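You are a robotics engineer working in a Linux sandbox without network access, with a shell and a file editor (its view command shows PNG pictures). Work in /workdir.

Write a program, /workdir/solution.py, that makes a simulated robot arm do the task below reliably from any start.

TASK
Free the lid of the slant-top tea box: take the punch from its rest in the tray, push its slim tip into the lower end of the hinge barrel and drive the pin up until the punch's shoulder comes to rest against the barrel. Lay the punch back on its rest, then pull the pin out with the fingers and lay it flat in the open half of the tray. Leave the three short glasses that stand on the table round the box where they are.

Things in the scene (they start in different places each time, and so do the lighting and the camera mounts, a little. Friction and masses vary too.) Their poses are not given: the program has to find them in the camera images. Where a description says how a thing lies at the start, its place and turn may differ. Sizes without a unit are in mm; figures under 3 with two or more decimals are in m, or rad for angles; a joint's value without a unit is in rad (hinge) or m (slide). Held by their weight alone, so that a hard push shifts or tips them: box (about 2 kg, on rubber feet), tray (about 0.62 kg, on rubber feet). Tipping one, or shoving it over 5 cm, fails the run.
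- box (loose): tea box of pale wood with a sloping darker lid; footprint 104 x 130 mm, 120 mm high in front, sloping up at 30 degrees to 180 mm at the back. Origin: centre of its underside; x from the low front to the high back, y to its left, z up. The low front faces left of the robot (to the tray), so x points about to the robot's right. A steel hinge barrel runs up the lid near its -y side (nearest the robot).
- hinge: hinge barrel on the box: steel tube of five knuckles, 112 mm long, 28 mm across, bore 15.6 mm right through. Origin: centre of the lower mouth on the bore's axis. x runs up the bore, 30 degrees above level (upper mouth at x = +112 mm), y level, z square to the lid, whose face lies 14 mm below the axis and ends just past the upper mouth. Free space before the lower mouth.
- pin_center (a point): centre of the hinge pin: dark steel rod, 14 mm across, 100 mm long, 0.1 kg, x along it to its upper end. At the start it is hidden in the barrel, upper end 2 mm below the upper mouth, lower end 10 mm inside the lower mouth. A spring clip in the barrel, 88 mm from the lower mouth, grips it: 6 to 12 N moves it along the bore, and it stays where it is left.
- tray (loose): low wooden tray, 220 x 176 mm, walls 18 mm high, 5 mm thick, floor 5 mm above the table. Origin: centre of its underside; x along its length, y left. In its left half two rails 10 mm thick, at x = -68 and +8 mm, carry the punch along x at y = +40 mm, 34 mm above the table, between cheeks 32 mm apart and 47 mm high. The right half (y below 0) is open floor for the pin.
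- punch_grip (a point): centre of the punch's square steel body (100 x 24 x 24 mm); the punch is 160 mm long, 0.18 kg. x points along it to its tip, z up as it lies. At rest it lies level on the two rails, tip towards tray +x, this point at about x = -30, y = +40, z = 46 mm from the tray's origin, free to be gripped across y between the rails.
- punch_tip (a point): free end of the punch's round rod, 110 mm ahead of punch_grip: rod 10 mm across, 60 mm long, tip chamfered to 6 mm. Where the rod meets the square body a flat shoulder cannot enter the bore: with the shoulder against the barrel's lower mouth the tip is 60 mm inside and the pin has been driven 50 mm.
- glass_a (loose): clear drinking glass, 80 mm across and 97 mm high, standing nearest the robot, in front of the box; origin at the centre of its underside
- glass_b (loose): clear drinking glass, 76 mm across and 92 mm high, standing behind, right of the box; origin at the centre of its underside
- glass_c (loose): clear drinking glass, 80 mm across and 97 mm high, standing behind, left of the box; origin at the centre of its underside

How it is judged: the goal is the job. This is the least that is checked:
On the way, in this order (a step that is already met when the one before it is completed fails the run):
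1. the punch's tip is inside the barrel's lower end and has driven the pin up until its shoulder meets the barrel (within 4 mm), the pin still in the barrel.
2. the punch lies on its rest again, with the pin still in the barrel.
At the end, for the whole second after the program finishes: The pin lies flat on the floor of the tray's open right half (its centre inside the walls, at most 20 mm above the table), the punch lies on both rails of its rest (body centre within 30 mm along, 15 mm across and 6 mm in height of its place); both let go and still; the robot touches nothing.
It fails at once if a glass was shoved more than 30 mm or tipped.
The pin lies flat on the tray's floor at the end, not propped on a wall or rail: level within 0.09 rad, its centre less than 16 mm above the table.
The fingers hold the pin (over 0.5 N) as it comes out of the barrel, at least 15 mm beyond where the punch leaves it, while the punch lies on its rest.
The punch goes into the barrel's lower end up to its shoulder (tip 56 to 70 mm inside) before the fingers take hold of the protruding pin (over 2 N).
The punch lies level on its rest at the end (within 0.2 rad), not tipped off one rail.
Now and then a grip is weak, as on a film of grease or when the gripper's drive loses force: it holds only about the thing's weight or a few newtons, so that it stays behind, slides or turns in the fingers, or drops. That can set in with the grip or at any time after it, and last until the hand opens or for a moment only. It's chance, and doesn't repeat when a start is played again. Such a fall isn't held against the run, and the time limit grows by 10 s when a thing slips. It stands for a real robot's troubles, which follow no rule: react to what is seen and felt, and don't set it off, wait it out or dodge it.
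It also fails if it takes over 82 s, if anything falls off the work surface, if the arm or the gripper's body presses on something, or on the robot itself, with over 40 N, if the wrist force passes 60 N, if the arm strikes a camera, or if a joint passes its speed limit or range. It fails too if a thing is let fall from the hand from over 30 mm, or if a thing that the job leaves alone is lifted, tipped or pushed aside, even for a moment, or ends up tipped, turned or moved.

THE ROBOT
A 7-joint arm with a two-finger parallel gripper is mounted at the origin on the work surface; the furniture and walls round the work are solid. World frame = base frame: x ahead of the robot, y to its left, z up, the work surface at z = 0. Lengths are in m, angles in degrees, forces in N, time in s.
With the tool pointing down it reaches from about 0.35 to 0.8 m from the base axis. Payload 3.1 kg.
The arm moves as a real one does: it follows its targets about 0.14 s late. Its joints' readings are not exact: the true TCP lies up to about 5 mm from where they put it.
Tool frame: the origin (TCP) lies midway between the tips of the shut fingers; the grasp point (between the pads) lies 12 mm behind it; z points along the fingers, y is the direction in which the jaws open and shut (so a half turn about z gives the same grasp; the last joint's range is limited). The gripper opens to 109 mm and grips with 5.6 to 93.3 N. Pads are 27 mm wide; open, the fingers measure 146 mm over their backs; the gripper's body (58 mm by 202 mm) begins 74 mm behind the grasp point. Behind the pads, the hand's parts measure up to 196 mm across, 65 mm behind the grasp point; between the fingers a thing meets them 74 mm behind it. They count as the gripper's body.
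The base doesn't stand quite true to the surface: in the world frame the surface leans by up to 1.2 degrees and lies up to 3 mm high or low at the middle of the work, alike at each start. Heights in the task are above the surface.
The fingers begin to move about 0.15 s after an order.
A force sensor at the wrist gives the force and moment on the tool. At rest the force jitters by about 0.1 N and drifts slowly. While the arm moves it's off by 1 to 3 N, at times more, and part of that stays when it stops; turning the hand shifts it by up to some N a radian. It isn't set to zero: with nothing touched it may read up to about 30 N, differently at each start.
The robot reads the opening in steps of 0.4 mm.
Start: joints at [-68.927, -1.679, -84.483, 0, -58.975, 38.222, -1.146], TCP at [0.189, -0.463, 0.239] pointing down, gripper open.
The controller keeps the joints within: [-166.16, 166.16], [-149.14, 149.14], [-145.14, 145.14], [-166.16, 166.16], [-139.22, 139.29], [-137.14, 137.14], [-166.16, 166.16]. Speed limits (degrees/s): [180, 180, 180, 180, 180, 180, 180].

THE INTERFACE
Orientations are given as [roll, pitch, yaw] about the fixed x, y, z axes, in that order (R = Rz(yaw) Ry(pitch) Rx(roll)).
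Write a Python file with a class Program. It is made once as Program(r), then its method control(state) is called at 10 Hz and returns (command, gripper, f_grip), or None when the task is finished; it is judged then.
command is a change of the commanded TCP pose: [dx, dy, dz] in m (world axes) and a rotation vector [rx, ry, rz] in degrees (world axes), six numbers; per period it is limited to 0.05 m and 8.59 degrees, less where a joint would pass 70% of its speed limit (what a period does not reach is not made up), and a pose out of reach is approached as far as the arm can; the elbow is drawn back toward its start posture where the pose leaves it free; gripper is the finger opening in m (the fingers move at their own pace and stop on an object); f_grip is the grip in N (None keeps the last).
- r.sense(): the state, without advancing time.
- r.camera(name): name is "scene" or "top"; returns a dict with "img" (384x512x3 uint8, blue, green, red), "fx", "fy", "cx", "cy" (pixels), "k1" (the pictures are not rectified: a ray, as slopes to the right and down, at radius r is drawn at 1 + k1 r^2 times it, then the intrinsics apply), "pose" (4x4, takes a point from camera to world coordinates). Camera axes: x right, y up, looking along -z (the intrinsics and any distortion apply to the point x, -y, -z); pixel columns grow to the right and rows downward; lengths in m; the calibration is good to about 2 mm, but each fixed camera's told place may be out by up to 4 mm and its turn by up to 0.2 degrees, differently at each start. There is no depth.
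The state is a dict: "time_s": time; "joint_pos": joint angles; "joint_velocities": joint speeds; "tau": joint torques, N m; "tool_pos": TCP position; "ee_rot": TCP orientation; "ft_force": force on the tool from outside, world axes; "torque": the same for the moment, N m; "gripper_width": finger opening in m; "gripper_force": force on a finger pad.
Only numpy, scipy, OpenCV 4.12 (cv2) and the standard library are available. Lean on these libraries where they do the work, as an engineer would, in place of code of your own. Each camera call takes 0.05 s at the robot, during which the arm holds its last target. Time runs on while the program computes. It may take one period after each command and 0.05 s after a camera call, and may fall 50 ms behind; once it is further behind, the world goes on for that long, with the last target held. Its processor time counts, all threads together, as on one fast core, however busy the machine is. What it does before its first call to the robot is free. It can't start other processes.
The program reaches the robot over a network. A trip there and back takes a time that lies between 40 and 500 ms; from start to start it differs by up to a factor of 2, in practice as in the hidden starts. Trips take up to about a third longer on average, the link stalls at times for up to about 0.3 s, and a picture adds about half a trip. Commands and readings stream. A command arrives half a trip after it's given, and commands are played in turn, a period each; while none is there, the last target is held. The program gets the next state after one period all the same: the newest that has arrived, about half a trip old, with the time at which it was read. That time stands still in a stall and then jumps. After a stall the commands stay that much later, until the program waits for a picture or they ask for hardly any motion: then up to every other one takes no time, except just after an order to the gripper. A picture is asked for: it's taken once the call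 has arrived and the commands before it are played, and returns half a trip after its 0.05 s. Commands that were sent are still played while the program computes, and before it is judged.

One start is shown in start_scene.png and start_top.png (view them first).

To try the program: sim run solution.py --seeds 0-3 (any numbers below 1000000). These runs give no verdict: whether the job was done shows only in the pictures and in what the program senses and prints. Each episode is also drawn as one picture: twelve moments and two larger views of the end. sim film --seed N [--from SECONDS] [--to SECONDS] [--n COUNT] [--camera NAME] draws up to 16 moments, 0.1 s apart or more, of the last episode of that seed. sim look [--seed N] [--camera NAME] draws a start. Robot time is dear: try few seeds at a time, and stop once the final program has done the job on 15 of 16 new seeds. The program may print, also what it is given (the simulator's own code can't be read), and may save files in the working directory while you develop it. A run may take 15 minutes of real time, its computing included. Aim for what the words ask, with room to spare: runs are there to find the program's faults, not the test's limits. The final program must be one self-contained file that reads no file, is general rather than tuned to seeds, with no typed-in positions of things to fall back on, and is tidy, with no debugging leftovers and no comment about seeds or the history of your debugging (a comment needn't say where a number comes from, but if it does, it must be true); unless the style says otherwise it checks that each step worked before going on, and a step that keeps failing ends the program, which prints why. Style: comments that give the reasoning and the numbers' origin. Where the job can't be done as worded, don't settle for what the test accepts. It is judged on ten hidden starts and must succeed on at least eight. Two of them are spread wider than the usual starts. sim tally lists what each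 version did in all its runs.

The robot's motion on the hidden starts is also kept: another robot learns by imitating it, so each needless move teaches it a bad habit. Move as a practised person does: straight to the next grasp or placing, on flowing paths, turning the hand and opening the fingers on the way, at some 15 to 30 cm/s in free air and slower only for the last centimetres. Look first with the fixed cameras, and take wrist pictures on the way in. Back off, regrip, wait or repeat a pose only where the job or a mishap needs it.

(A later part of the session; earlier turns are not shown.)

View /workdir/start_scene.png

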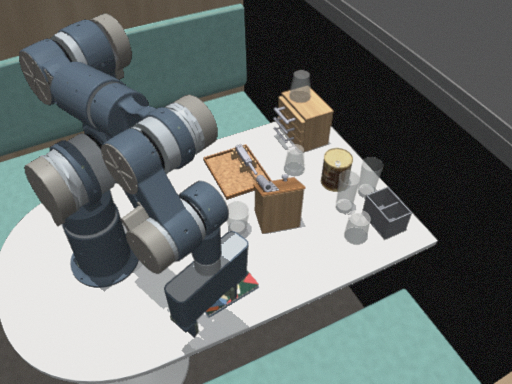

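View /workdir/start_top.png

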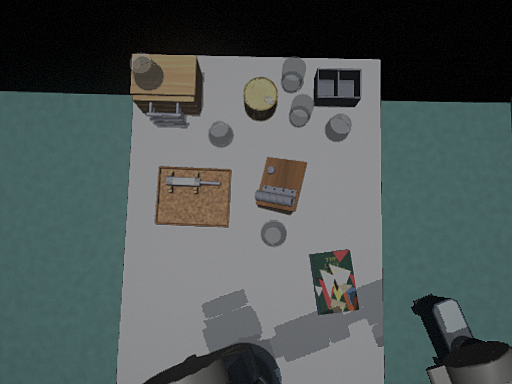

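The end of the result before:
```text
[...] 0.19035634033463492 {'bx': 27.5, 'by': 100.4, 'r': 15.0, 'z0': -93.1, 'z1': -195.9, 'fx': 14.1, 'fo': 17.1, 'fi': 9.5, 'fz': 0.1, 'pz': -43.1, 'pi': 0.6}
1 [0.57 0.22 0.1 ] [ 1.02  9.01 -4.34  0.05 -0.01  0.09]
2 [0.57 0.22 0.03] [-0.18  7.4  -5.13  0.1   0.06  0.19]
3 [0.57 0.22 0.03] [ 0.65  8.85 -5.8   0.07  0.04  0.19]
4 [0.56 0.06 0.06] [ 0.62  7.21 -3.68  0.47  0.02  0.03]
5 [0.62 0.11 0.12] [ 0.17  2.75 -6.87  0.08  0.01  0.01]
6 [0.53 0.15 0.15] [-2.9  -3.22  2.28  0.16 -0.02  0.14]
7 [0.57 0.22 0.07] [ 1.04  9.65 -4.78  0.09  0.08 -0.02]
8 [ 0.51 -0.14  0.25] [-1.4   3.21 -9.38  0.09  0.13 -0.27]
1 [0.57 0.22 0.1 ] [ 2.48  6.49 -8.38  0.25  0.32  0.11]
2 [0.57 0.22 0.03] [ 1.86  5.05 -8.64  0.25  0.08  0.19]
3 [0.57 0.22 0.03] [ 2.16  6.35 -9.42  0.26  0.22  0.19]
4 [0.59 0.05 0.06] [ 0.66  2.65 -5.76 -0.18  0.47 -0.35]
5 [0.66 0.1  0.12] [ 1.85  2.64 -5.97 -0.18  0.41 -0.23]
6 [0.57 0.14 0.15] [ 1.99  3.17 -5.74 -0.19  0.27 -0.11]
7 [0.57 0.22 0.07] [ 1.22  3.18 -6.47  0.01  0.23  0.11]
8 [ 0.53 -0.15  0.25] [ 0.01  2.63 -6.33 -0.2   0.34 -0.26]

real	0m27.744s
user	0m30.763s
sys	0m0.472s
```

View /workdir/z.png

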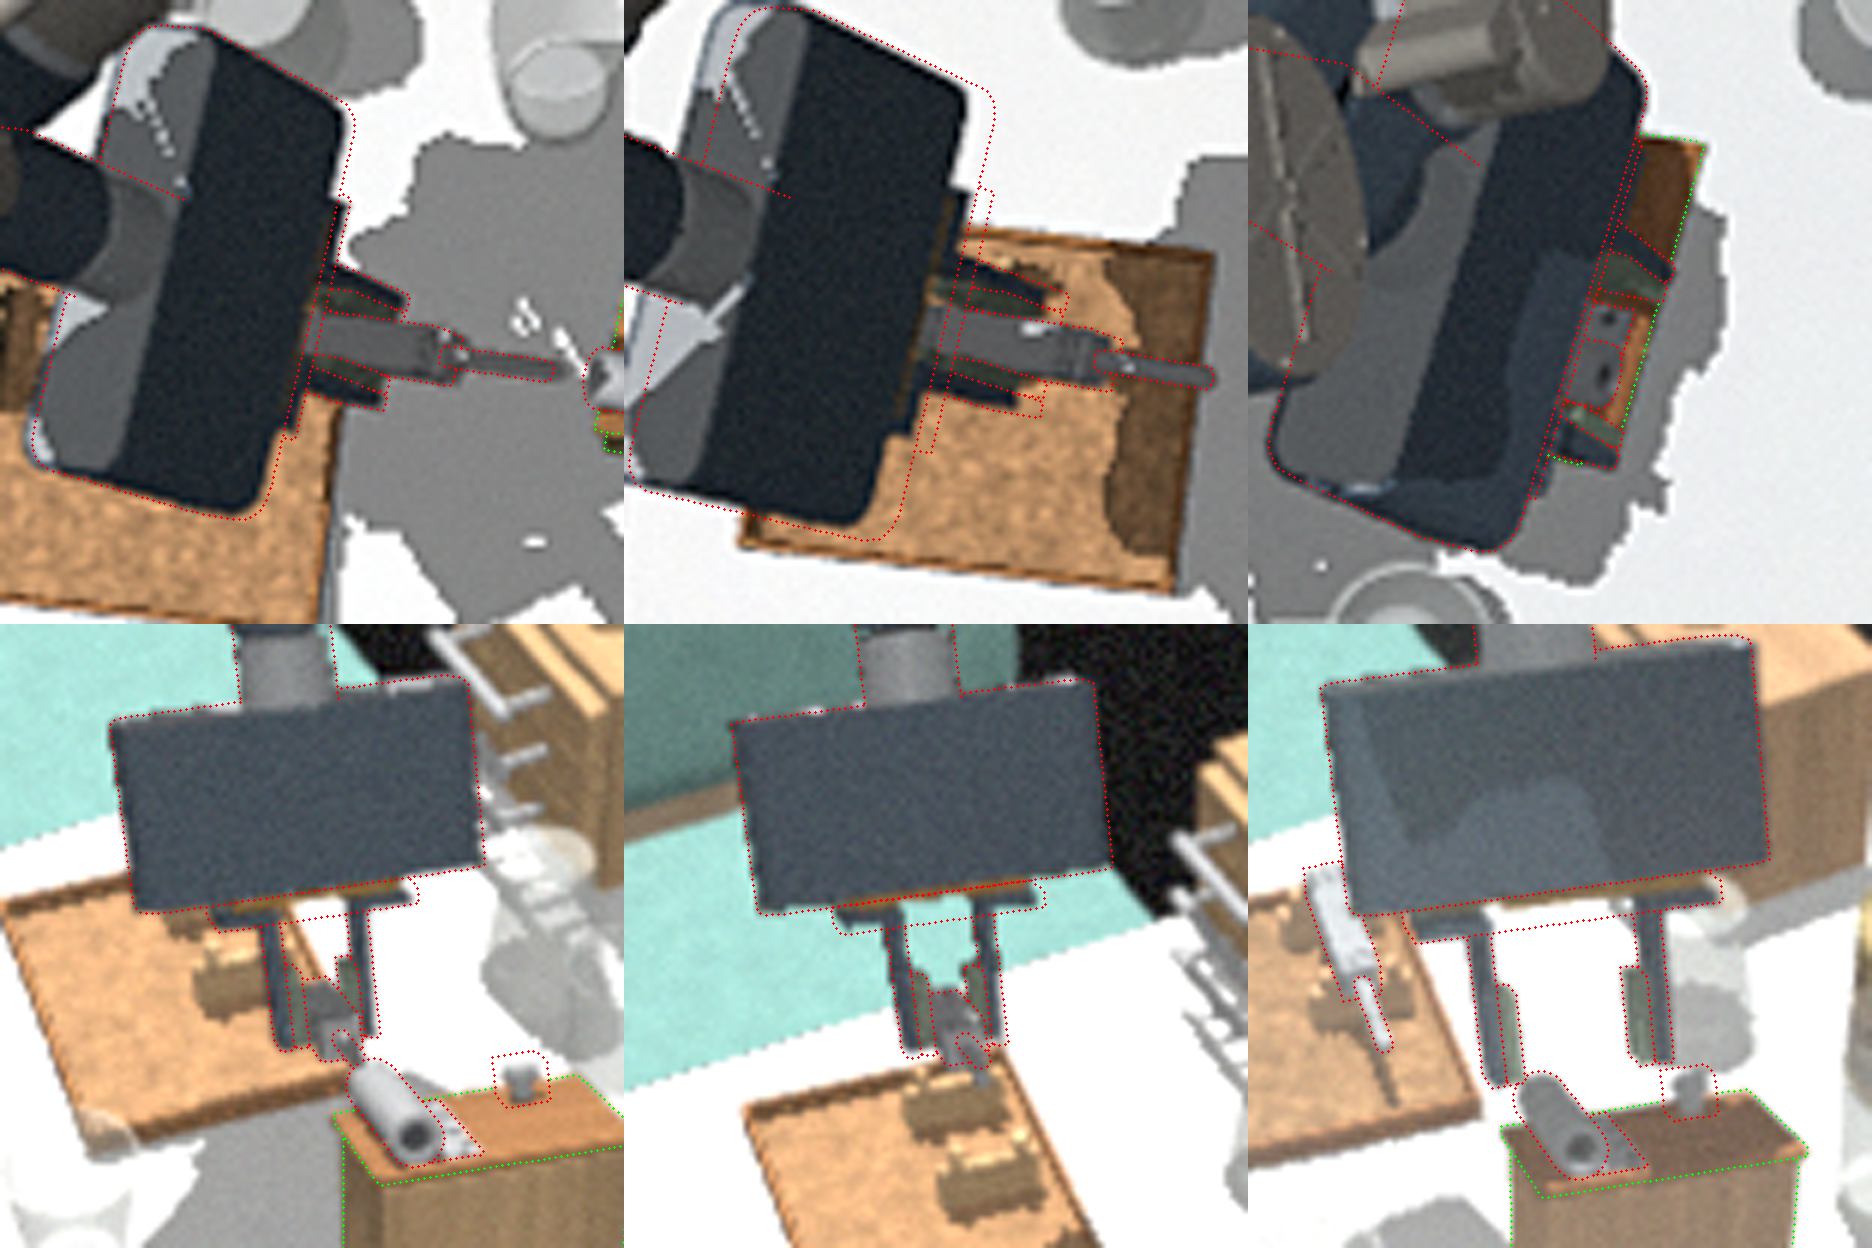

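```bash
cd /workdir; cat > p_vision.py <<'E'
from collections import namedtuple
from itertools import product

import cv2
import numpy as np
from numpy.linalg import inv, norm
from scipy.optimize import least_squares
from scipy.spatial import ConvexHull
from scipy.spatial.transform import Rotation

MM = 1e-3
DEG = np.pi / 180
PERIOD = 0.1


# ---------------------------------------------------------------- geometry

def frame(x=0.0, y=0.0, z=0.0, yaw=0.0, pitch=0.0, roll=0.0):
    """4x4 pose with R = Rz(yaw) Ry(pitch) Rx(roll); a positive pitch lowers the x axis."""
    (cy, cp, cr), (sy, sp, sr) = np.cos([yaw, pitch, roll]), np.sin([yaw, pitch, roll])
    return np.array([[cy * cp, cy * sp * sr - sy * cr, cy * sp * cr + sy * sr, x],
                     [sy * cp, sy * sp * sr + cy * cr, sy * sp * cr - cy * sr, y],
                     [-sp, cp * sr, cp * cr, z],
                     [0.0, 0.0, 0.0, 1.0]])


def coordinates(pose):
    """The six numbers that frame() turns into this pose."""
    return np.r_[pose[:3, 3], Rotation.from_matrix(pose[:3, :3]).as_euler("ZYX")]


def transform(pose, points):
    return np.asarray(points) @ pose[:3, :3].T + pose[:3, 3]


def nudged(pose, change):
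    """The pose shifted by change[:3] and turned about its own origin by change[3:], in world axes."""
    out = pose.copy()
    out[:3, :3] = frame(0, 0, 0, *change[3:])[:3, :3] @ pose[:3, :3]
    out[:3, 3] += change[:3]
    return out


def grid(*axes):
    return np.stack(np.meshgrid(*axes, indexing="ij"), -1).reshape(-1, len(axes))


class Part:
    """A convex piece of a model, from its corners in mm. Untraced parts only hide what is behind."""

    def __init__(self, corners, material, place=np.eye(4), traced=True):
        self.corners = transform(place, np.array(list(corners), float) * MM)
        self.faces = np.unique(ConvexHull(self.corners).equations.round(7), axis=0)
        self.material, self.traced = material, traced

    def hit(self, origin, rays):
        """Distance along each ray to the part, infinite for a miss."""
        slope = rays @ self.faces[:, :3].T
        slope[slope == 0] = 1e-12
        reach = -(self.faces[:, :3] @ origin + self.faces[:, 3]) / slope
        enter = np.where(slope < 0, reach, -np.inf).max(1)
        leave = np.where(slope > 0, reach, np.inf).min(1)
        return np.where(enter < leave, enter, np.inf)

    def gap(self, points):
        """Lower bound of each point's distance from the part, negative inside."""
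        return (points @ self.faces[:, :3].T + self.faces[:, 3]).max(-1)


def rod(*rings):
    """Corners of a round piece along x, from (x, radius) pairs."""
    return [(x, r * np.cos(a), r * np.sin(a)) for x, r in rings for a in np.arange(16) * np.pi / 8]


# Sizes are the task's. Those it leaves out (the barrel's place on the box, lid, leaf, knob, the
# hand's outline) were measured by fitting these models to practice pictures.
HINGE = frame(-59 * MM, -46 * MM, 140 * MM, pitch=-30 * DEG)         # in the box's frame
BOX = [Part([(x, y, z) for x in (-51, 51) for y in (-64, 64) for z in (0, 146 + x * 30 / 51)], "wood"),
       Part(product((-5, 117), (-22.3, 113.8), (-19.3, -14)), "wood", HINGE),        # lid
       Part(rod((0, 14.4), (112, 14.4)), "steel", HINGE),                            # barrel
       Part(product((5, 110), (0, 33.6), (-14, -12)), "steel", HINGE),               # leaf
       Part(product((12, 36), (64, 88), (-14, 8)), "steel", HINGE, traced=False)]    # knob
TRAY = [Part(product((-110, 110), (-88, 88), (0, 18)), "wood")]
PUNCH = [Part(product((-50, 50), (-12, 12), (-12, 12)), "steel"),
         Part(rod((50, 5), (108, 5), (110, 3)), "steel")]
PIN = [Part(rod((-50, 7), (50, 7)), "steel")]
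REST = frame(-30 * MM, 40 * MM, 46 * MM)                             # the punch, in the tray's frame


def hand_model(opening):
    """The gripper in the hand frame: the tool frame turned over about y, so z runs up the fingers."""
    w = opening / MM / 2
    arc = np.arange(4) * 30 * DEG
    parts = [Part([(i * (13 + 15 * np.cos(a)), j * (85.5 + 15 * np.sin(a)), z)
                   for a in arc for i in (-1, 1) for j in (-1, 1) for z in (93, 196)], "hand")]
    for side in (-1, 1):
        parts.append(Part(product((-14, 14), (side * (w + 9.5), side * (w + 17.2)), (0, 82)), "hand"))
        parts.append(Part(product((-14, 14), (side * (w + 0.5), side * (w + 10)), (0, 43)), "hand"))
    slides = max(w + 46, 54)
    parts.append(Part(product((-22, 22), (-slides, slides), (77, 93)), "hand", traced=False))
    parts.append(Part(product((-26, 26), (-26, 26), (190, 320)), "hand", traced=False))   # wrist
    return parts


# The work surface in the world frame, the same at each start.
TABLE = frame(0.55, 0, -8 * MM, pitch=-0.56 * DEG, roll=0.25 * DEG) @ frame(-0.55)
CAMERA_TRIM = {"top": (0, 0, 1), "scene": (0, 0, 1)}


# ------------------------------------------------------------------ vision

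Body = namedtuple("Body", "parts pose cue", defaults=[None])     # without a cue it is only in the way


class View:
    """One picture with its camera model, and the hand's reported pose and opening at that moment."""

    def __init__(self, name, shot, hand, opening, first=None):
        du, dv, scale = CAMERA_TRIM[name]
        self.name, self.hand, self.opening, self.first = name, hand, opening, first
        self.pose = first.pose if first else np.array(shot["pose"])
        self.focal = np.array([shot["fx"], shot["fy"]]) * scale
        self.centre = np.array([shot["cx"] + du, shot["cy"] + dv])
        self.k1 = shot["k1"]
        image = shot["img"].astype(np.float32)
        # The grey table fills most of the work area, so its median gives the light's tint.
        spots = self.project(grid(np.linspace(0.3, 0.75, 25), np.linspace(-0.3, 0.3, 25), [0.0]))
        table = sample(image, spots[None])[0]
        self.tint = first.tint if first else float(np.median(table[:, 2] / (table[:, 0] + 1)))
        # Red minus blue is zero on the table and on steel, lit or shaded, and positive on wood.
        self.wood = image[..., 2] - self.tint * image[..., 0]
        self.woodness = self.wood / (image[..., 2] + 10)
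        self.grey = image.mean(2)
        self.log = np.log(cv2.GaussianBlur(image, (0, 0), 0.5) + 10)

    def project(self, points):
        local = (points - self.pose[:3, 3]) @ self.pose[:3, :3]
        slope = local[..., :2] / local[..., 2:] * [-1, 1]
        return slope * (1 + self.k1 * (slope ** 2).sum(-1, keepdims=True)) * self.focal + self.centre

    def rays(self, pixels):
        drawn = slope = (pixels - self.centre) / self.focal
        for _ in range(4):
            slope = drawn / (1 + self.k1 * (slope ** 2).sum(-1, keepdims=True))
        return np.c_[slope * [1, -1], -np.ones(len(slope))] @ self.pose[:3, :3].T

    def nearest(self, pixels, bodies):
        """The part that each pixel shows, and its material."""
        rays = self.rays(pixels)
        parts, depths = [None], [np.full(len(rays), 9.0)]
        for body in bodies:
            origin, local = transform(inv(body.pose), self.pose[:3, 3]), rays @ body.pose[:3, :3]
            parts += body.parts
            depths += [part.hit(origin, local) for part in body.parts]
        front = np.argmin(depths, 0)
        return np.array(parts)[front], np.array([p.material if p else "" for p in parts])[front]

    def outline(self, part, pose, spacing):
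        """Evenly spaced points of a part's silhouette: in the model, in the picture, and normals."""
        corners = self.project(transform(pose, part.corners))
        start = cv2.convexHull(corners.astype(np.float32), returnPoints=False)[:, 0]
        end = np.roll(start, -1)
        sides = corners[end] - corners[start]
        lengths = norm(sides, axis=1)
        run = np.r_[0, np.cumsum(lengths)]
        at = np.arange(spacing / 2, run[-1], spacing)
        k = np.searchsorted(run, at) - 1
        share = ((at - run[k]) / lengths[k])[:, None]
        points = part.corners[start[k]] * (1 - share) + part.corners[end[k]] * share
        pixels = self.project(transform(pose, points))
        return points, pixels, sides[k, ::-1] * [1, -1] / lengths[k, None]

    def open_pixels(self, bodies):
        """1 where none of the bodies is drawn, 0 on them."""
        mask = np.ones(self.grey.shape, np.float32)
        for body in bodies:
            for part in body.parts:
                corners = self.project(transform(body.pose, part.corners)).round().astype(np.int32)
                cv2.fillConvexPoly(mask, cv2.convexHull(corners), 0)
        return mask


def sample(image, pixels):
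    return cv2.remap(image, pixels.astype(np.float32), None, cv2.INTER_LINEAR,
                     borderMode=cv2.BORDER_REPLICATE)


def step(image, pixels, normals):
    """Rise of the image across an edge, from one pixel inside it to one pixel outside."""
    return sample(image, pixels + normals) - sample(image, pixels - normals)


# A cue rates pixels as places of an edge with the given outward normal; 1 is a clear edge.

def wood_cue(view, pixels, normals):
    """Wood inside, table or steel outside: blind to shadows on the table."""
    return -step(view.wood, pixels, normals) / 20


def dark_cue(view, pixels, normals):
    """The hand is darker than nearly everything behind it."""
    return step(view.grey, pixels, normals) / 40


def steel_cue(view, pixels, normals):
    """Steel may be lighter or darker than its background, but is never the colour of wood."""
    not_wood = np.clip((0.35 - sample(view.woodness, pixels - 1.5 * normals)) / 0.15, 0, 1)
    return norm(step(view.log, pixels, normals), axis=-1) / 0.3 * not_wood


def fallen_cue(view, pixels, normals):
    """A steel edge that the first picture lacks. Ratios cancel old edges even in a new shadow."""
    change = step(view.log, pixels, normals) - step(view.first.log, pixels, normals)
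    return np.minimum(steel_cue(view, pixels, normals), norm(change, axis=-1) / 0.3)


def visible_edges(view, body, bodies):
    """Silhouette points of a body that its cue can see, with normals turned as the cue wants them."""
    outlines = [(part, *view.outline(part, body.pose, 3.0)) for part in body.parts if part.traced]
    owner = np.concatenate([[part] * len(points) for part, points, _, _ in outlines])
    points, pixels, normals = (np.concatenate([o[i] for o in outlines]) for i in (1, 2, 3))
    probes = np.concatenate([pixels + d * normals for d in (-0.3, -1.2, 0.3, 1.5)])
    parts, materials = (a.reshape(4, -1) for a in view.nearest(probes, bodies))
    keep = (parts[0] == owner) & (materials[2] != "hand") & (materials[3] != "hand")
    if body.cue is wood_cue:
        wood = materials == "wood"
        keep &= (wood[0] == wood[1]) & (wood[2] == wood[3]) & (wood[0] != wood[2])
        normals = np.where(wood[0, :, None], normals, -normals)
    else:
        keep &= (materials[2] != materials[0]) & (materials[3] != materials[0])
    return points[keep], pixels[keep], normals[keep]


def measure_edges(view, body, bodies, reach):
    """Finds the picture's edge, to a fraction of a pixel, within reach of each silhouette point."""
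    points, pixels, normals = visible_edges(view, body, bodies)
    if not len(points):
        return points, pixels, normals, np.zeros(0)
    offsets = np.arange(-reach, reach + 0.01, 0.25)
    across = pixels[:, None] + offsets[:, None] * normals[:, None]
    along = (normals[:, ::-1] * [1, -1])[:, None]
    profile = np.mean([body.cue(view, across + d * along, normals[:, None]) for d in (-1, 0, 1)], 0)
    before, here, after = profile[:, :-2], profile[:, 1:-1], profile[:, 2:]
    peaks = np.where((here > before) & (here >= after), here, 0)
    pick = np.arange(len(points)), (peaks * np.exp(-0.5 * (offsets[1:-1] / reach) ** 2)).argmax(1)
    vertex = 0.5 * (before - after) / np.minimum(before - 2 * here + after, -1e-6)
    found = offsets[1:-1][pick[1]] + 0.25 * np.clip(vertex[pick], -1, 1)
    weight = np.clip((peaks[pick] - 0.2) / 0.3, 0, 1)          # pixel noise reaches about 0.2
    return points, pixels + found[:, None] * normals, normals, weight


def refine(views, layout, spread, reaches=(3, 2, 1.5)):
    """Fits the parameters of layout(parameters, view) -> bodies to the edges in the views.

    Each parameter has a prior of mean zero and the given spread. Returns the parameters and, for
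    each body with a cue, the share of its visible outline that lies within a pixel of an edge.
    """
    spread = np.array(spread)
    x = np.zeros(len(spread))
    for reach in reaches:
        edges = []
        for view in views:
            bodies = layout(x * spread, view)
            edges.append({i: measure_edges(view, body, bodies, reach)
                          for i, body in enumerate(bodies) if body.cue})

        def misses(x):
            for view, found in zip(views, edges):
                bodies = layout(x * spread, view)
                for i, (points, pixels, normals, weight) in found.items():
                    drawn = view.project(transform(bodies[i].pose, points))
                    yield i, ((drawn - pixels) * normals).sum(1), weight

        def residuals(x):
            # Cauchy loss on the edges only (they scatter by about 0.3 px); the priors stay quadratic.
            scaled = np.concatenate([miss * weight for _, miss, weight in misses(x)]) / (0.3 * reach)
            return np.r_[reach * np.sign(scaled) * np.sqrt(np.log1p(scaled ** 2)), x]

        x = least_squares(residuals, x, method="lm", max_nfev=3 * (len(x) + 1)).x
    hits = {}
    for i, miss, weight in misses(x):
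        hits.setdefault(i, []).extend((abs(miss) < 1) & (weight > 0.3))
    return x * spread, [np.mean(h) if h else 0.0 for h in hits.values()]


def evidence(view, body, shifts, mask, spacing=3.0):
    """How well the picture supports the body at each of many world shifts of its pose.

    Each silhouette pixel adds its cue, less 0.4 so that a missing edge counts against the place;
    hidden pixels count neither way.
    """
    outlines = [view.outline(part, body.pose, spacing) for part in body.parts if part.traced]
    pixels, normals = (np.concatenate([o[i] for o in outlines]) for i in (1, 2))
    outer = view.nearest(pixels + 0.5 * normals, [body])[1] == ""
    origin = body.pose[:3, 3]
    moved = (view.project(origin + shifts) - view.project(origin))[:, None] + pixels[outer]
    moved, normals = moved.astype(np.float32), normals[outer].astype(np.float32)
    support = np.clip(body.cue(view, moved, normals), 0, 1) - 0.4
    return (support * sample(mask, moved)).sum(1) * spacing


def search(views, parts, cue, poses, shifts, in_the_way):
    """The best supported of the poses, each tried at all the shifts, and its evidence."""
    masks = [view.open_pixels(in_the_way) for view in views]
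    scores = np.array([sum(evidence(view, Body(parts, pose, cue), shifts, mask)
                           for view, mask in zip(views, masks)) for pose in poses])
    i, j = np.unravel_index(scores.argmax(), scores.shape)
    return frame(*shifts[j]) @ poses[i], scores[i, j]


def find_wood(top, height, size, steel):
    """Rough pose on the table of a wooden rectangle with a steel bar (x0, x1, y0, y1) on it; mm."""
    cell = 4
    x, y = np.meshgrid(*(np.arange(-(s // 8) - 4, s // 8 + 5) * cell for s in size), indexing="ij")
    template = (abs(x) < size[0] / 2) & (abs(y) < size[1] / 2)
    template &= ~((x > steel[0]) & (x < steel[1]) & (y > steel[2]) & (y < steel[3]))
    # A map of the wood at that height, 0.9 m square, round the middle of the arm's reach.
    axis = np.arange(-112, 113) * cell * MM
    middle = TABLE @ frame(0.55)
    pixels = top.project(transform(middle, grid(axis, axis, [height * MM])))
    wood = np.clip(sample(top.woodness, pixels.reshape(len(axis), -1, 2)) / 0.3, 0, 1)
    best = (-1, None)
    for yaw in range(-135, -44, 3):           # both things point about to the robot's right
        turned = cv2.warpAffine(wood, cv2.getRotationMatrix2D((112, 112), -yaw, 1), wood.shape)
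        scores = cv2.matchTemplate(turned, template.astype(np.float32), cv2.TM_CCOEFF_NORMED)
        i, j = np.unravel_index(scores.argmax(), scores.shape)
        if scores[i, j] > best[0]:
            place = frame(axis[i + len(x) // 2], axis[j + len(x[0]) // 2])
            best = (scores[i, j], middle @ frame(yaw=yaw * DEG) @ place)
    return best[1]


def slid(pose, change):
    """The pose moved in its own ground plane by (x, y, yaw)."""
    return pose @ frame(change[0], change[1], 0, change[2])


def survey(views):
    """Poses of box, tray and punch in the first pictures, and how well each one fits.

    The cameras' own errors are fitted too, and their poses corrected, so that both agree on where
    things are. The priors follow from the told limits of 4 mm and 0.2 degrees.
    """
    box = find_wood(views[0], 155, (108, 136), (-60, 38, -60, -13))
    tray = find_wood(views[0], 18, (220, 176), (-80, 20, 28, 52))

    def things(x):
        return slid(box, x[:3]), slid(tray, x[3:6]), slid(slid(tray, x[3:6]) @ REST, x[6:9])

    def true_pose(x, view):
        return nudged(view.pose, x[9:].reshape(2, 6)[views.index(view)])

    def layout(x, view):
        shift = view.pose @ inv(true_pose(x, view))
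        return [Body(parts, shift @ pose, wood_cue) for parts, pose in zip((BOX, TRAY, PUNCH), things(x))]

    spread = [0.02, 0.02, 0.1] * 2 + [4 * MM, 2 * MM, 1 * DEG] + ([2.3 * MM] * 3 + [0.12 * DEG] * 3) * 2
    x, fits = refine(views, layout, spread, (5, 3, 2, 1.5))
    for view in views:
        view.pose = true_pose(x, view)
    return things(x), fits


def hand_body(view, error, cue=None):
    return Body(hand_model(view.opening), nudged(view.hand, error), cue)


def locate_hand(views, error, spread, others):
    """The hand's seen pose less its reported one, starting from an earlier value; and the fit."""
    steps = np.linspace(-3, 3, 9) * spread
    shifts = grid(steps, steps, steps)
    hands = {view: hand_body(view, error, dark_cue) for view in views}
    scores = sum(evidence(view, hands[view], shifts, view.open_pixels([])) for view in views)
    start = np.r_[shifts[(scores - ((shifts / spread) ** 2).sum(1)).argmax()], 0, 0, 0]

    def layout(x, view):
        return [hands[view]._replace(pose=nudged(view.hand, error + start + x))] + others

    x, (fit,) = refine(views, layout, [spread / 2] * 3 + [0.05 * DEG] * 3, (2, 1.5))
    return error + start + x, fit
E
cat > t1.py <<'E'
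from p_vision import *
import pickle,glob,time
np.set_printoptions(precision=2,suppress=True,linewidth=180)
def hand(st):
    T=frame(*st['tool_pos'],*(st['ee_rot'][::-1]*DEG)); return T@frame(pitch=np.pi)
def mk(p,first=(None,None)): return [View(n,p[n],hand(p['st']),p['st']['gripper_width'],f) for n,f in zip(('top','scene'),first)]
def draw(view,bodies,c,r=52,z=6,gamma=.7,img=None):
    u,w=view.project(np.array(c)).astype(int); u0,v0=max(u-r,0),max(w-r,0)
    im=(np.exp(view.log)-10).clip(0,255)[v0:v0+2*r,u0:u0+2*r]
    im=cv2.resize((255*(im/255)**gamma).astype(np.uint8),(2*r*z,2*r*z),interpolation=cv2.INTER_CUBIC)
    for b in bodies:
        for p in b.parts:
            P,q,n=view.outline(p,b.pose,1.2)
            ok=view.nearest(q-.2*n,bodies)[0]==p
            for a in q[ok]: cv2.circle(im,tuple(np.round((a-[u0,v0]+.5)*z-.5).astype(int)),1,{'wood':(0,255,0),'steel':(0,0,255),'hand':(255,255,0)}.get(p.material,(255,0,255)),-1)
    return im
if __name__=='__main__':
  for f in sorted(glob.glob('data/cap_*.pkl')):
    d=pickle.load(open(f,'rb')); t=time.process_time(); vs=mk(d); T,fit=survey(vs)
    print('%.2f'%(time.process_time()-t),np.array(fit),*[coordinates(a)[:4]*[1000,1000,1000,57.3] for a in T])
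  for f in sorted(glob.glob('data/exp2*')):
    L,P=pickle.load(open(f,'rb')); first=mk(P[0]); T,fit=survey(first)
    for k in(4,5,6,8):
        t=time.process_time();vs=mk(P[k],first); e,fit=locate_hand(vs,np.array([0,.003,-.006,0,0,0]),.004,[Body(BOX,T[0])]); print(k,e*np.r_[[1000]*3,[57.3]*3],fit,time.process_time()-t)
E
OMP_NUM_THREADS=1 python3 t1.py
```

```text
1.07 [1.   0.95 1.  ] [ 608.96 -115.77   -7.93  -80.63] [ 523.64  159.34   -7.56 -100.1 ] [569.58 184.87  39.   -99.63]
1.41 [0.02 0.93 1.  ] [ 435.3  -486.8   -11.25  -61.49] [551.78 159.06  -7.29 -95.5 ] [593.08 188.15  39.24 -96.11]
0.53 [0.99 0.85 0.98] [599.74 -80.98  -7.87 -97.46] [453.28 202.87  -8.06 -96.13] [497.77 228.4   38.49 -95.39]
0.57 [0.99 0.89 0.97] [ 599.41 -110.7    -8.    -77.58] [481.26 231.9   -7.66 -99.9 ] [526.96 253.31  38.88 -99.92]
0.59 [0.99 0.88 1.  ] [ 549.86 -103.87   -8.45 -106.14] [479.77 171.18  -7.94 -89.87] [517.55 199.98  38.56 -89.06]
0.59 [0.99 0.82 0.99] [ 591.41  -82.44   -7.95 -105.75] [460.19 237.21  -7.84 -82.07] [496.72 271.16  38.67 -81.52]
0.99 [0.01 0.88 0.94] [ 515.91 -485.31  -10.45 -134.84] [552.27 250.93  -6.88 -89.13] [589.82 282.67  39.63 -89.5 ]
0.60 [1.   0.96 0.97] [ 583.77 -116.34   -8.18  -94.27] [566.23 243.48  -6.78 -81.83] [602.03 282.06  39.74 -81.59]
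0.55 [1.   0.96 1.  ] [ 561.88 -116.04   -8.39 -104.15] [523.36 196.19  -7.4  -98.06] [567.57 220.12  39.13 -98.08]
0.51 [1.   0.83 1.  ] [ 609.2  -126.54   -7.97 -102.09] [465.68 242.68  -7.77 -93.74] [507.95 269.04  38.77 -92.91]
0.52 [1.   0.95 0.98] [ 587.59 -123.93   -8.17 -106.74] [ 527.74  197.94   -7.35 -101.6 ] [ 570.64  216.37   39.15 -102.53]
0.74 [0.99 0.9  1.  ] [605.44 -78.44  -7.8  -98.41] [494.37 236.35  -7.51 -82.86] [529.48 273.53  39.   -83.33]
0.62 [0.98 0.99 0.99] [ 546.55 -122.17   -8.57  -87.14] [562.65 188.69  -7.05 -89.61] [601.86 218.71  39.46 -89.32]
0.62 [0.98 1.   1.  ] [580.09 -70.94  -8.02 -74.66] [528.85 166.04  -7.48 -89.19] [568.9  197.83  39.05 -89.36]
1.20 [0.01 0.93 0.97] [ 651.21 -464.08   -9.04 -114.65] [550.23 243.58  -6.93 -94.93] [591.67 270.43  39.59 -95.16]
4 [ 1.77  8.72 -6.24 -0.02  0.02  0.01] 0.8133333333333334 0.07370551599999864
5 [ 2.79  8.93 -5.8  -0.02  0.01 -0.01] 0.8709677419354839 0.07010868599999931
6 [ 2.68  9.79 -8.19 -0.03  0.03 -0.  ] 0.8571428571428571 0.07530801099999884
8 [ 0.59  7.9  -5.37 -0.02  0.05  0.02] 0.7169811320754716 0.07309050699999986
4 [ 2.04  2.8  -6.33 -0.04  0.03  0.01] 0.7843137254901961 0.09635602999999904
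5 [ 3.34  3.08 -7.69 -0.04  0.04 -0.  ] 0.8589743589743589 0.09813037500000021
6 [ 2.94  3.41 -6.89 -0.03  0.03  0.  ] 0.7696969696969697 0.12240056900000162
8 [ 0.97  2.9  -6.37 -0.04  0.05 -0.  ] 0.7654320987654321 0.14115495399999922
```

```bash
cd /workdir; python3 - <<'E'
s=open('p_vision.py').read()
s=s.replace("best = (-1, None)","best = (np.inf, None)").replace("cv2.TM_CCOEFF_NORMED","cv2.TM_SQDIFF").replace("""        i, j = np.unravel_index(scores.argmax(), scores.shape)
        if scores[i, j] > best[0]:""","""        i, j = np.unravel_index(scores.argmin(), scores.shape)
        if scores[i, j] < best[0]:""")
s+='''

def locate_held(views, error, parts, grip, others, wide):
    """Pose in the hand of the thing held, and the evidence for it.

    Flat pads leave it three ways to slip: along x, along z, and turning about the jaws' axis.
    """
    hand = nudged(views[-1].hand, error)
    in_the_way = [hand_body(views[-1], error)] + others
    if wide:
        turns, along, down = np.arange(-60, 100, 2.5), np.arange(-40, 21, 2.5), np.arange(-25, 11, 2.5)
    else:
        turns, along, down = np.arange(-6, 13, 1.5), np.arange(-8, 5, 2), np.arange(-8, 5, 2)
    poses = [hand @ grip @ frame(pitch=turn * DEG) for turn in turns]
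    shifts = grid(along, [0], down) * MM @ hand[:3, :3].T
    pose, score = search(views, parts, steel_cue, poses, shifts, in_the_way)
    start = inv(hand) @ pose

    def slipped(x):
        return frame(x[0], 0, x[1]) @ start @ frame(pitch=x[2])

    def layout(x, view):
        return [Body(parts, nudged(view.hand, error) @ slipped(x), steel_cue), hands[view]] + others

    hands = {view: hand_body(view, error) for view in views}
    x, (fit,) = refine(views, layout, [1 * MM, 1 * MM, 0.7 * DEG], (1.5, 1.5))
    return slipped(x), score, fit
'''
open('p_vision.py','w').write(s)
E
cat > t2.py <<'E'
from t1 import *
for f in sorted(glob.glob('data/cap_*.pkl')):
    d=pickle.load(open(f,'rb')); vs=mk(d); T,fit=survey(vs); print(np.array(fit),end='')
print()
ims=[]
for f in sorted(glob.glob('data/exp2*')):
    L,P=pickle.load(open(f,'rb')); first=mk(P[0]); T,fit=survey(first); O=[Body(BOX,T[0])]
    e4=None
    for k in(4,5,6,7):
        vs=mk(P[k],first)
        if k<7: e,fit=locate_hand(vs,np.array([0.002,.005,-.006,0,0,0]),.004,O)
        else: e,fit=locate_hand(vs[1:],e4,.002,O)
        if e4 is None: e4=e
        g=coordinates(inv(nudged(hand(P[3]['st']),e4))@T[2]); g0=frame(g[0],0,g[2],0,g[4])
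        print(k,e*1000,'expect',g*np.r_[[1000]*3,[57.3]*3])
        for wide in(0,1):
            t=time.process_time();G,sc,fit=locate_held(vs,e,PUNCH,g0,O,wide); print('    ',coordinates(G)*np.r_[[1000]*3,[57.3]*3],'tip',(transform(G,[.11,0,0])-transform(g0,[.11,0,0]))*1000,'%.1f %.2f %.2fs'%(sc,fit,time.process_time()-t))
        ims.append(np.vstack([draw(v,[hand_body(v,e),Body(PUNCH,nudged(v.hand,e)@G)]+O,v.hand[:3,3]+[0,-.03,.03],38,6) for v in vs]))
cv2.imwrite('z.png',np.vstack([np.hstack(ims[:4]),np.hstack(ims[4:])]))
E
OMP_NUM_THREADS=1 python3 t2.py
```

View /workdir/z.png

```text
[1.   0.95 1.  ][0.98 1.   1.  ][0.99 0.85 0.98][0.99 0.89 0.97][0.99 0.88 1.  ][0.99 0.82 0.99][0.97 0.96 1.  ][1.   0.96 0.97][1.   0.96 1.  ][1.   0.83 1.  ][1.   0.95 0.98][0.99 0.9  1.  ][0.98 0.99 0.99][0.98 1.   1.  ][0.97 0.99 1.  ]
4 [ 1.77  8.71 -6.21 -0.31  0.42  0.08] expect [ 9.56 -0.89 12.37  0.2  -0.    0.02]
     [10.34  0.   13.74 -0.    0.96  0.  ] tip [ 0.76  0.   -0.47] 51.4 0.93 0.06s
     [ 8.69  0.   10.41 -0.   -1.8   0.  ] tip [-0.92  0.    1.48] 51.0 1.00 0.27s
5 [ 2.87  9.04 -6.17 -0.39  0.25 -0.15] expect [ 9.56 -0.89 12.37  0.2  -0.    0.02]
     [ 5.82  0.   12.21 -0.    9.2  -0.  ] tip [ -5.15  -0.   -17.75] 59.1 0.85 0.06s
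     [ 6.7   0.   12.79  0.    9.82 -0.  ] tip [ -4.47   0.   -18.34] 60.1 0.83 0.27s
6 [ 2.63  9.67 -7.88 -0.56  0.53 -0.12] expect [ 9.56 -0.89 12.37  0.2  -0.    0.02]
     [ 8.65 -0.   10.68  0.    5.68  0.  ] tip [ -1.45  -0.   -12.57] 57.0 0.97 0.06s
     [ 7.13 -0.   10.07  0.    5.21  0.  ] tip [ -2.88  -0.   -12.29] 57.4 0.91 0.27s
7 [ 1.46  9.87 -5.24 -0.46  0.44 -0.01] expect [ 9.56 -0.89 12.37  0.2  -0.    0.02]
     [5.38 0.   4.42 0.   5.06 0.  ] tip [ -4.61   0.   -17.65] 60.0 0.77 0.05s
     [1.51 0.   3.   0.   5.11 0.  ] tip [ -8.49   0.   -19.17] 60.6 0.72 0.27s
4 [ 1.93  2.7  -5.97 -0.77  0.63  0.06] expect [ 3.37 -0.83 12.11  0.08  0.01  0.04]
     [ 1.17  0.   17.24  0.    9.27  0.  ] tip [ -3.64   0.   -12.57] 39.3 0.82 0.06s
     [ 14.12   0.   -10.39   0.    44.56   0.  ] tip [-20.87   0.   -99.67] 47.5 0.78 0.27s
5 [ 3.49  3.15 -8.08 -0.63  0.54 -0.04] expect [ 3.37 -0.83 12.11  0.08  0.01  0.04]
     [ 3.21 -0.    6.91  0.   -2.73 -0.  ] tip [-0.28 -0.    0.06] 34.0 0.81 0.06s
     [-3.82  0.    9.11 -0.    2.17 -0.  ] tip [-7.26  0.   -7.16] 35.7 0.83 0.29s
6 [ 2.91  3.37 -6.83 -0.52  0.46  0.04] expect [ 3.37 -0.83 12.11  0.08  0.01  0.04]
     [-1.47  0.    8.06  0.    4.49  0.  ] tip [ -5.18   0.   -12.65] 52.6 0.90 0.05s
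     [ 4.42  0.   12.22 -0.   -1.79 -0.  ] tip [ 1.   -0.    3.55] 52.9 1.00 0.28s
7 [ 1.16  2.05 -4.75 -0.76  0.73 -0.09] expect [ 3.37 -0.83 12.11  0.08  0.01  0.04]
     [ 4.46  0.    9.99 -0.   -1.19 -0.  ] tip [ 1.07 -0.    0.17] 33.4 0.76 0.05s
     [ 4.89  0.    9.76 -0.    0.12  0.  ] tip [ 1.53  0.   -2.56] 32.7 0.74 0.27s
```

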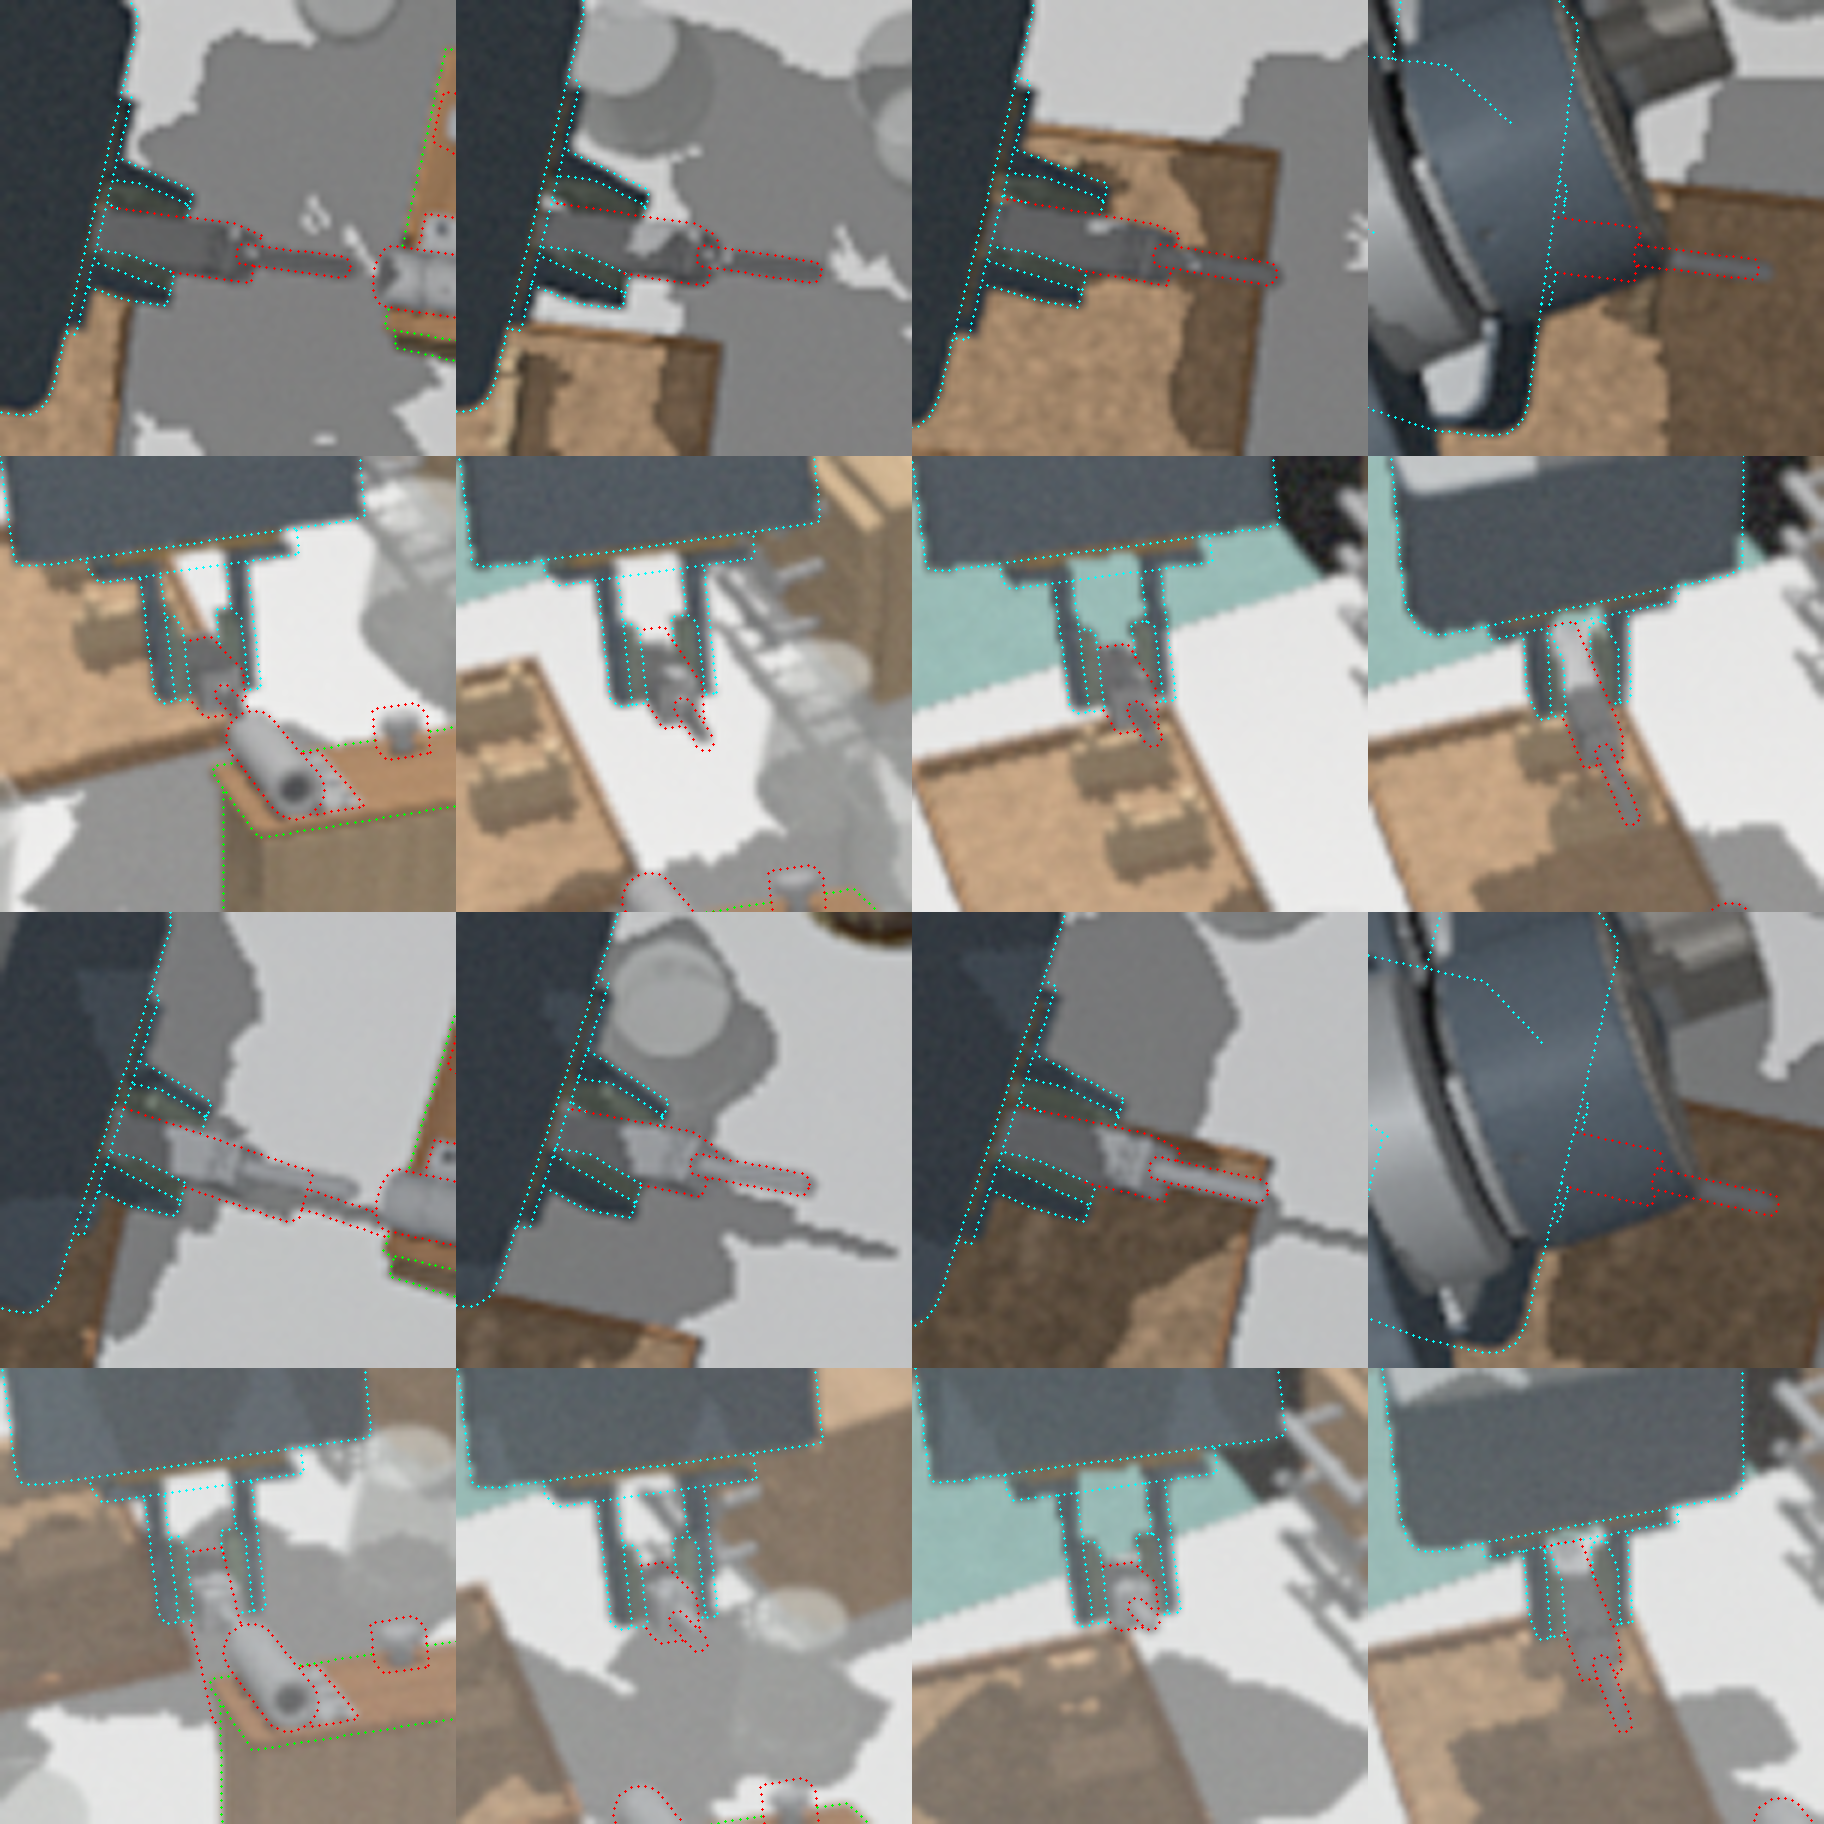

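```bash
cd /workdir; cat > t3.py <<'E'
from t1 import *
ims=[]
for f in sorted(glob.glob('data/exp2*')):
    L,P=pickle.load(open(f,'rb')); first=mk(P[0])
    for k in(4,5):
        vs=mk(P[k],first); col=[]
        for v in vs:
            u,w=v.project(v.hand[:3,3]+[0,-.03,.03]).astype(int); r=38
            im=cv2.GaussianBlur(P[k][v.name]['img'].astype(np.float32),(0,0),.8)[w-r:w+r,u-r:u+r]
            c=(im[...,0]*v.tint-im[...,2])/(im.mean(2)+10)
            col.append(cv2.resize(np.clip(128+c*1000,0,255).astype(np.uint8),None,fx=6,fy=6,interpolation=cv2.INTER_NEAREST))
        ims.append(np.vstack(col))
cv2.imwrite('z.png',np.hstack(ims))
E
python3 t3.py
```

View /workdir/z.png

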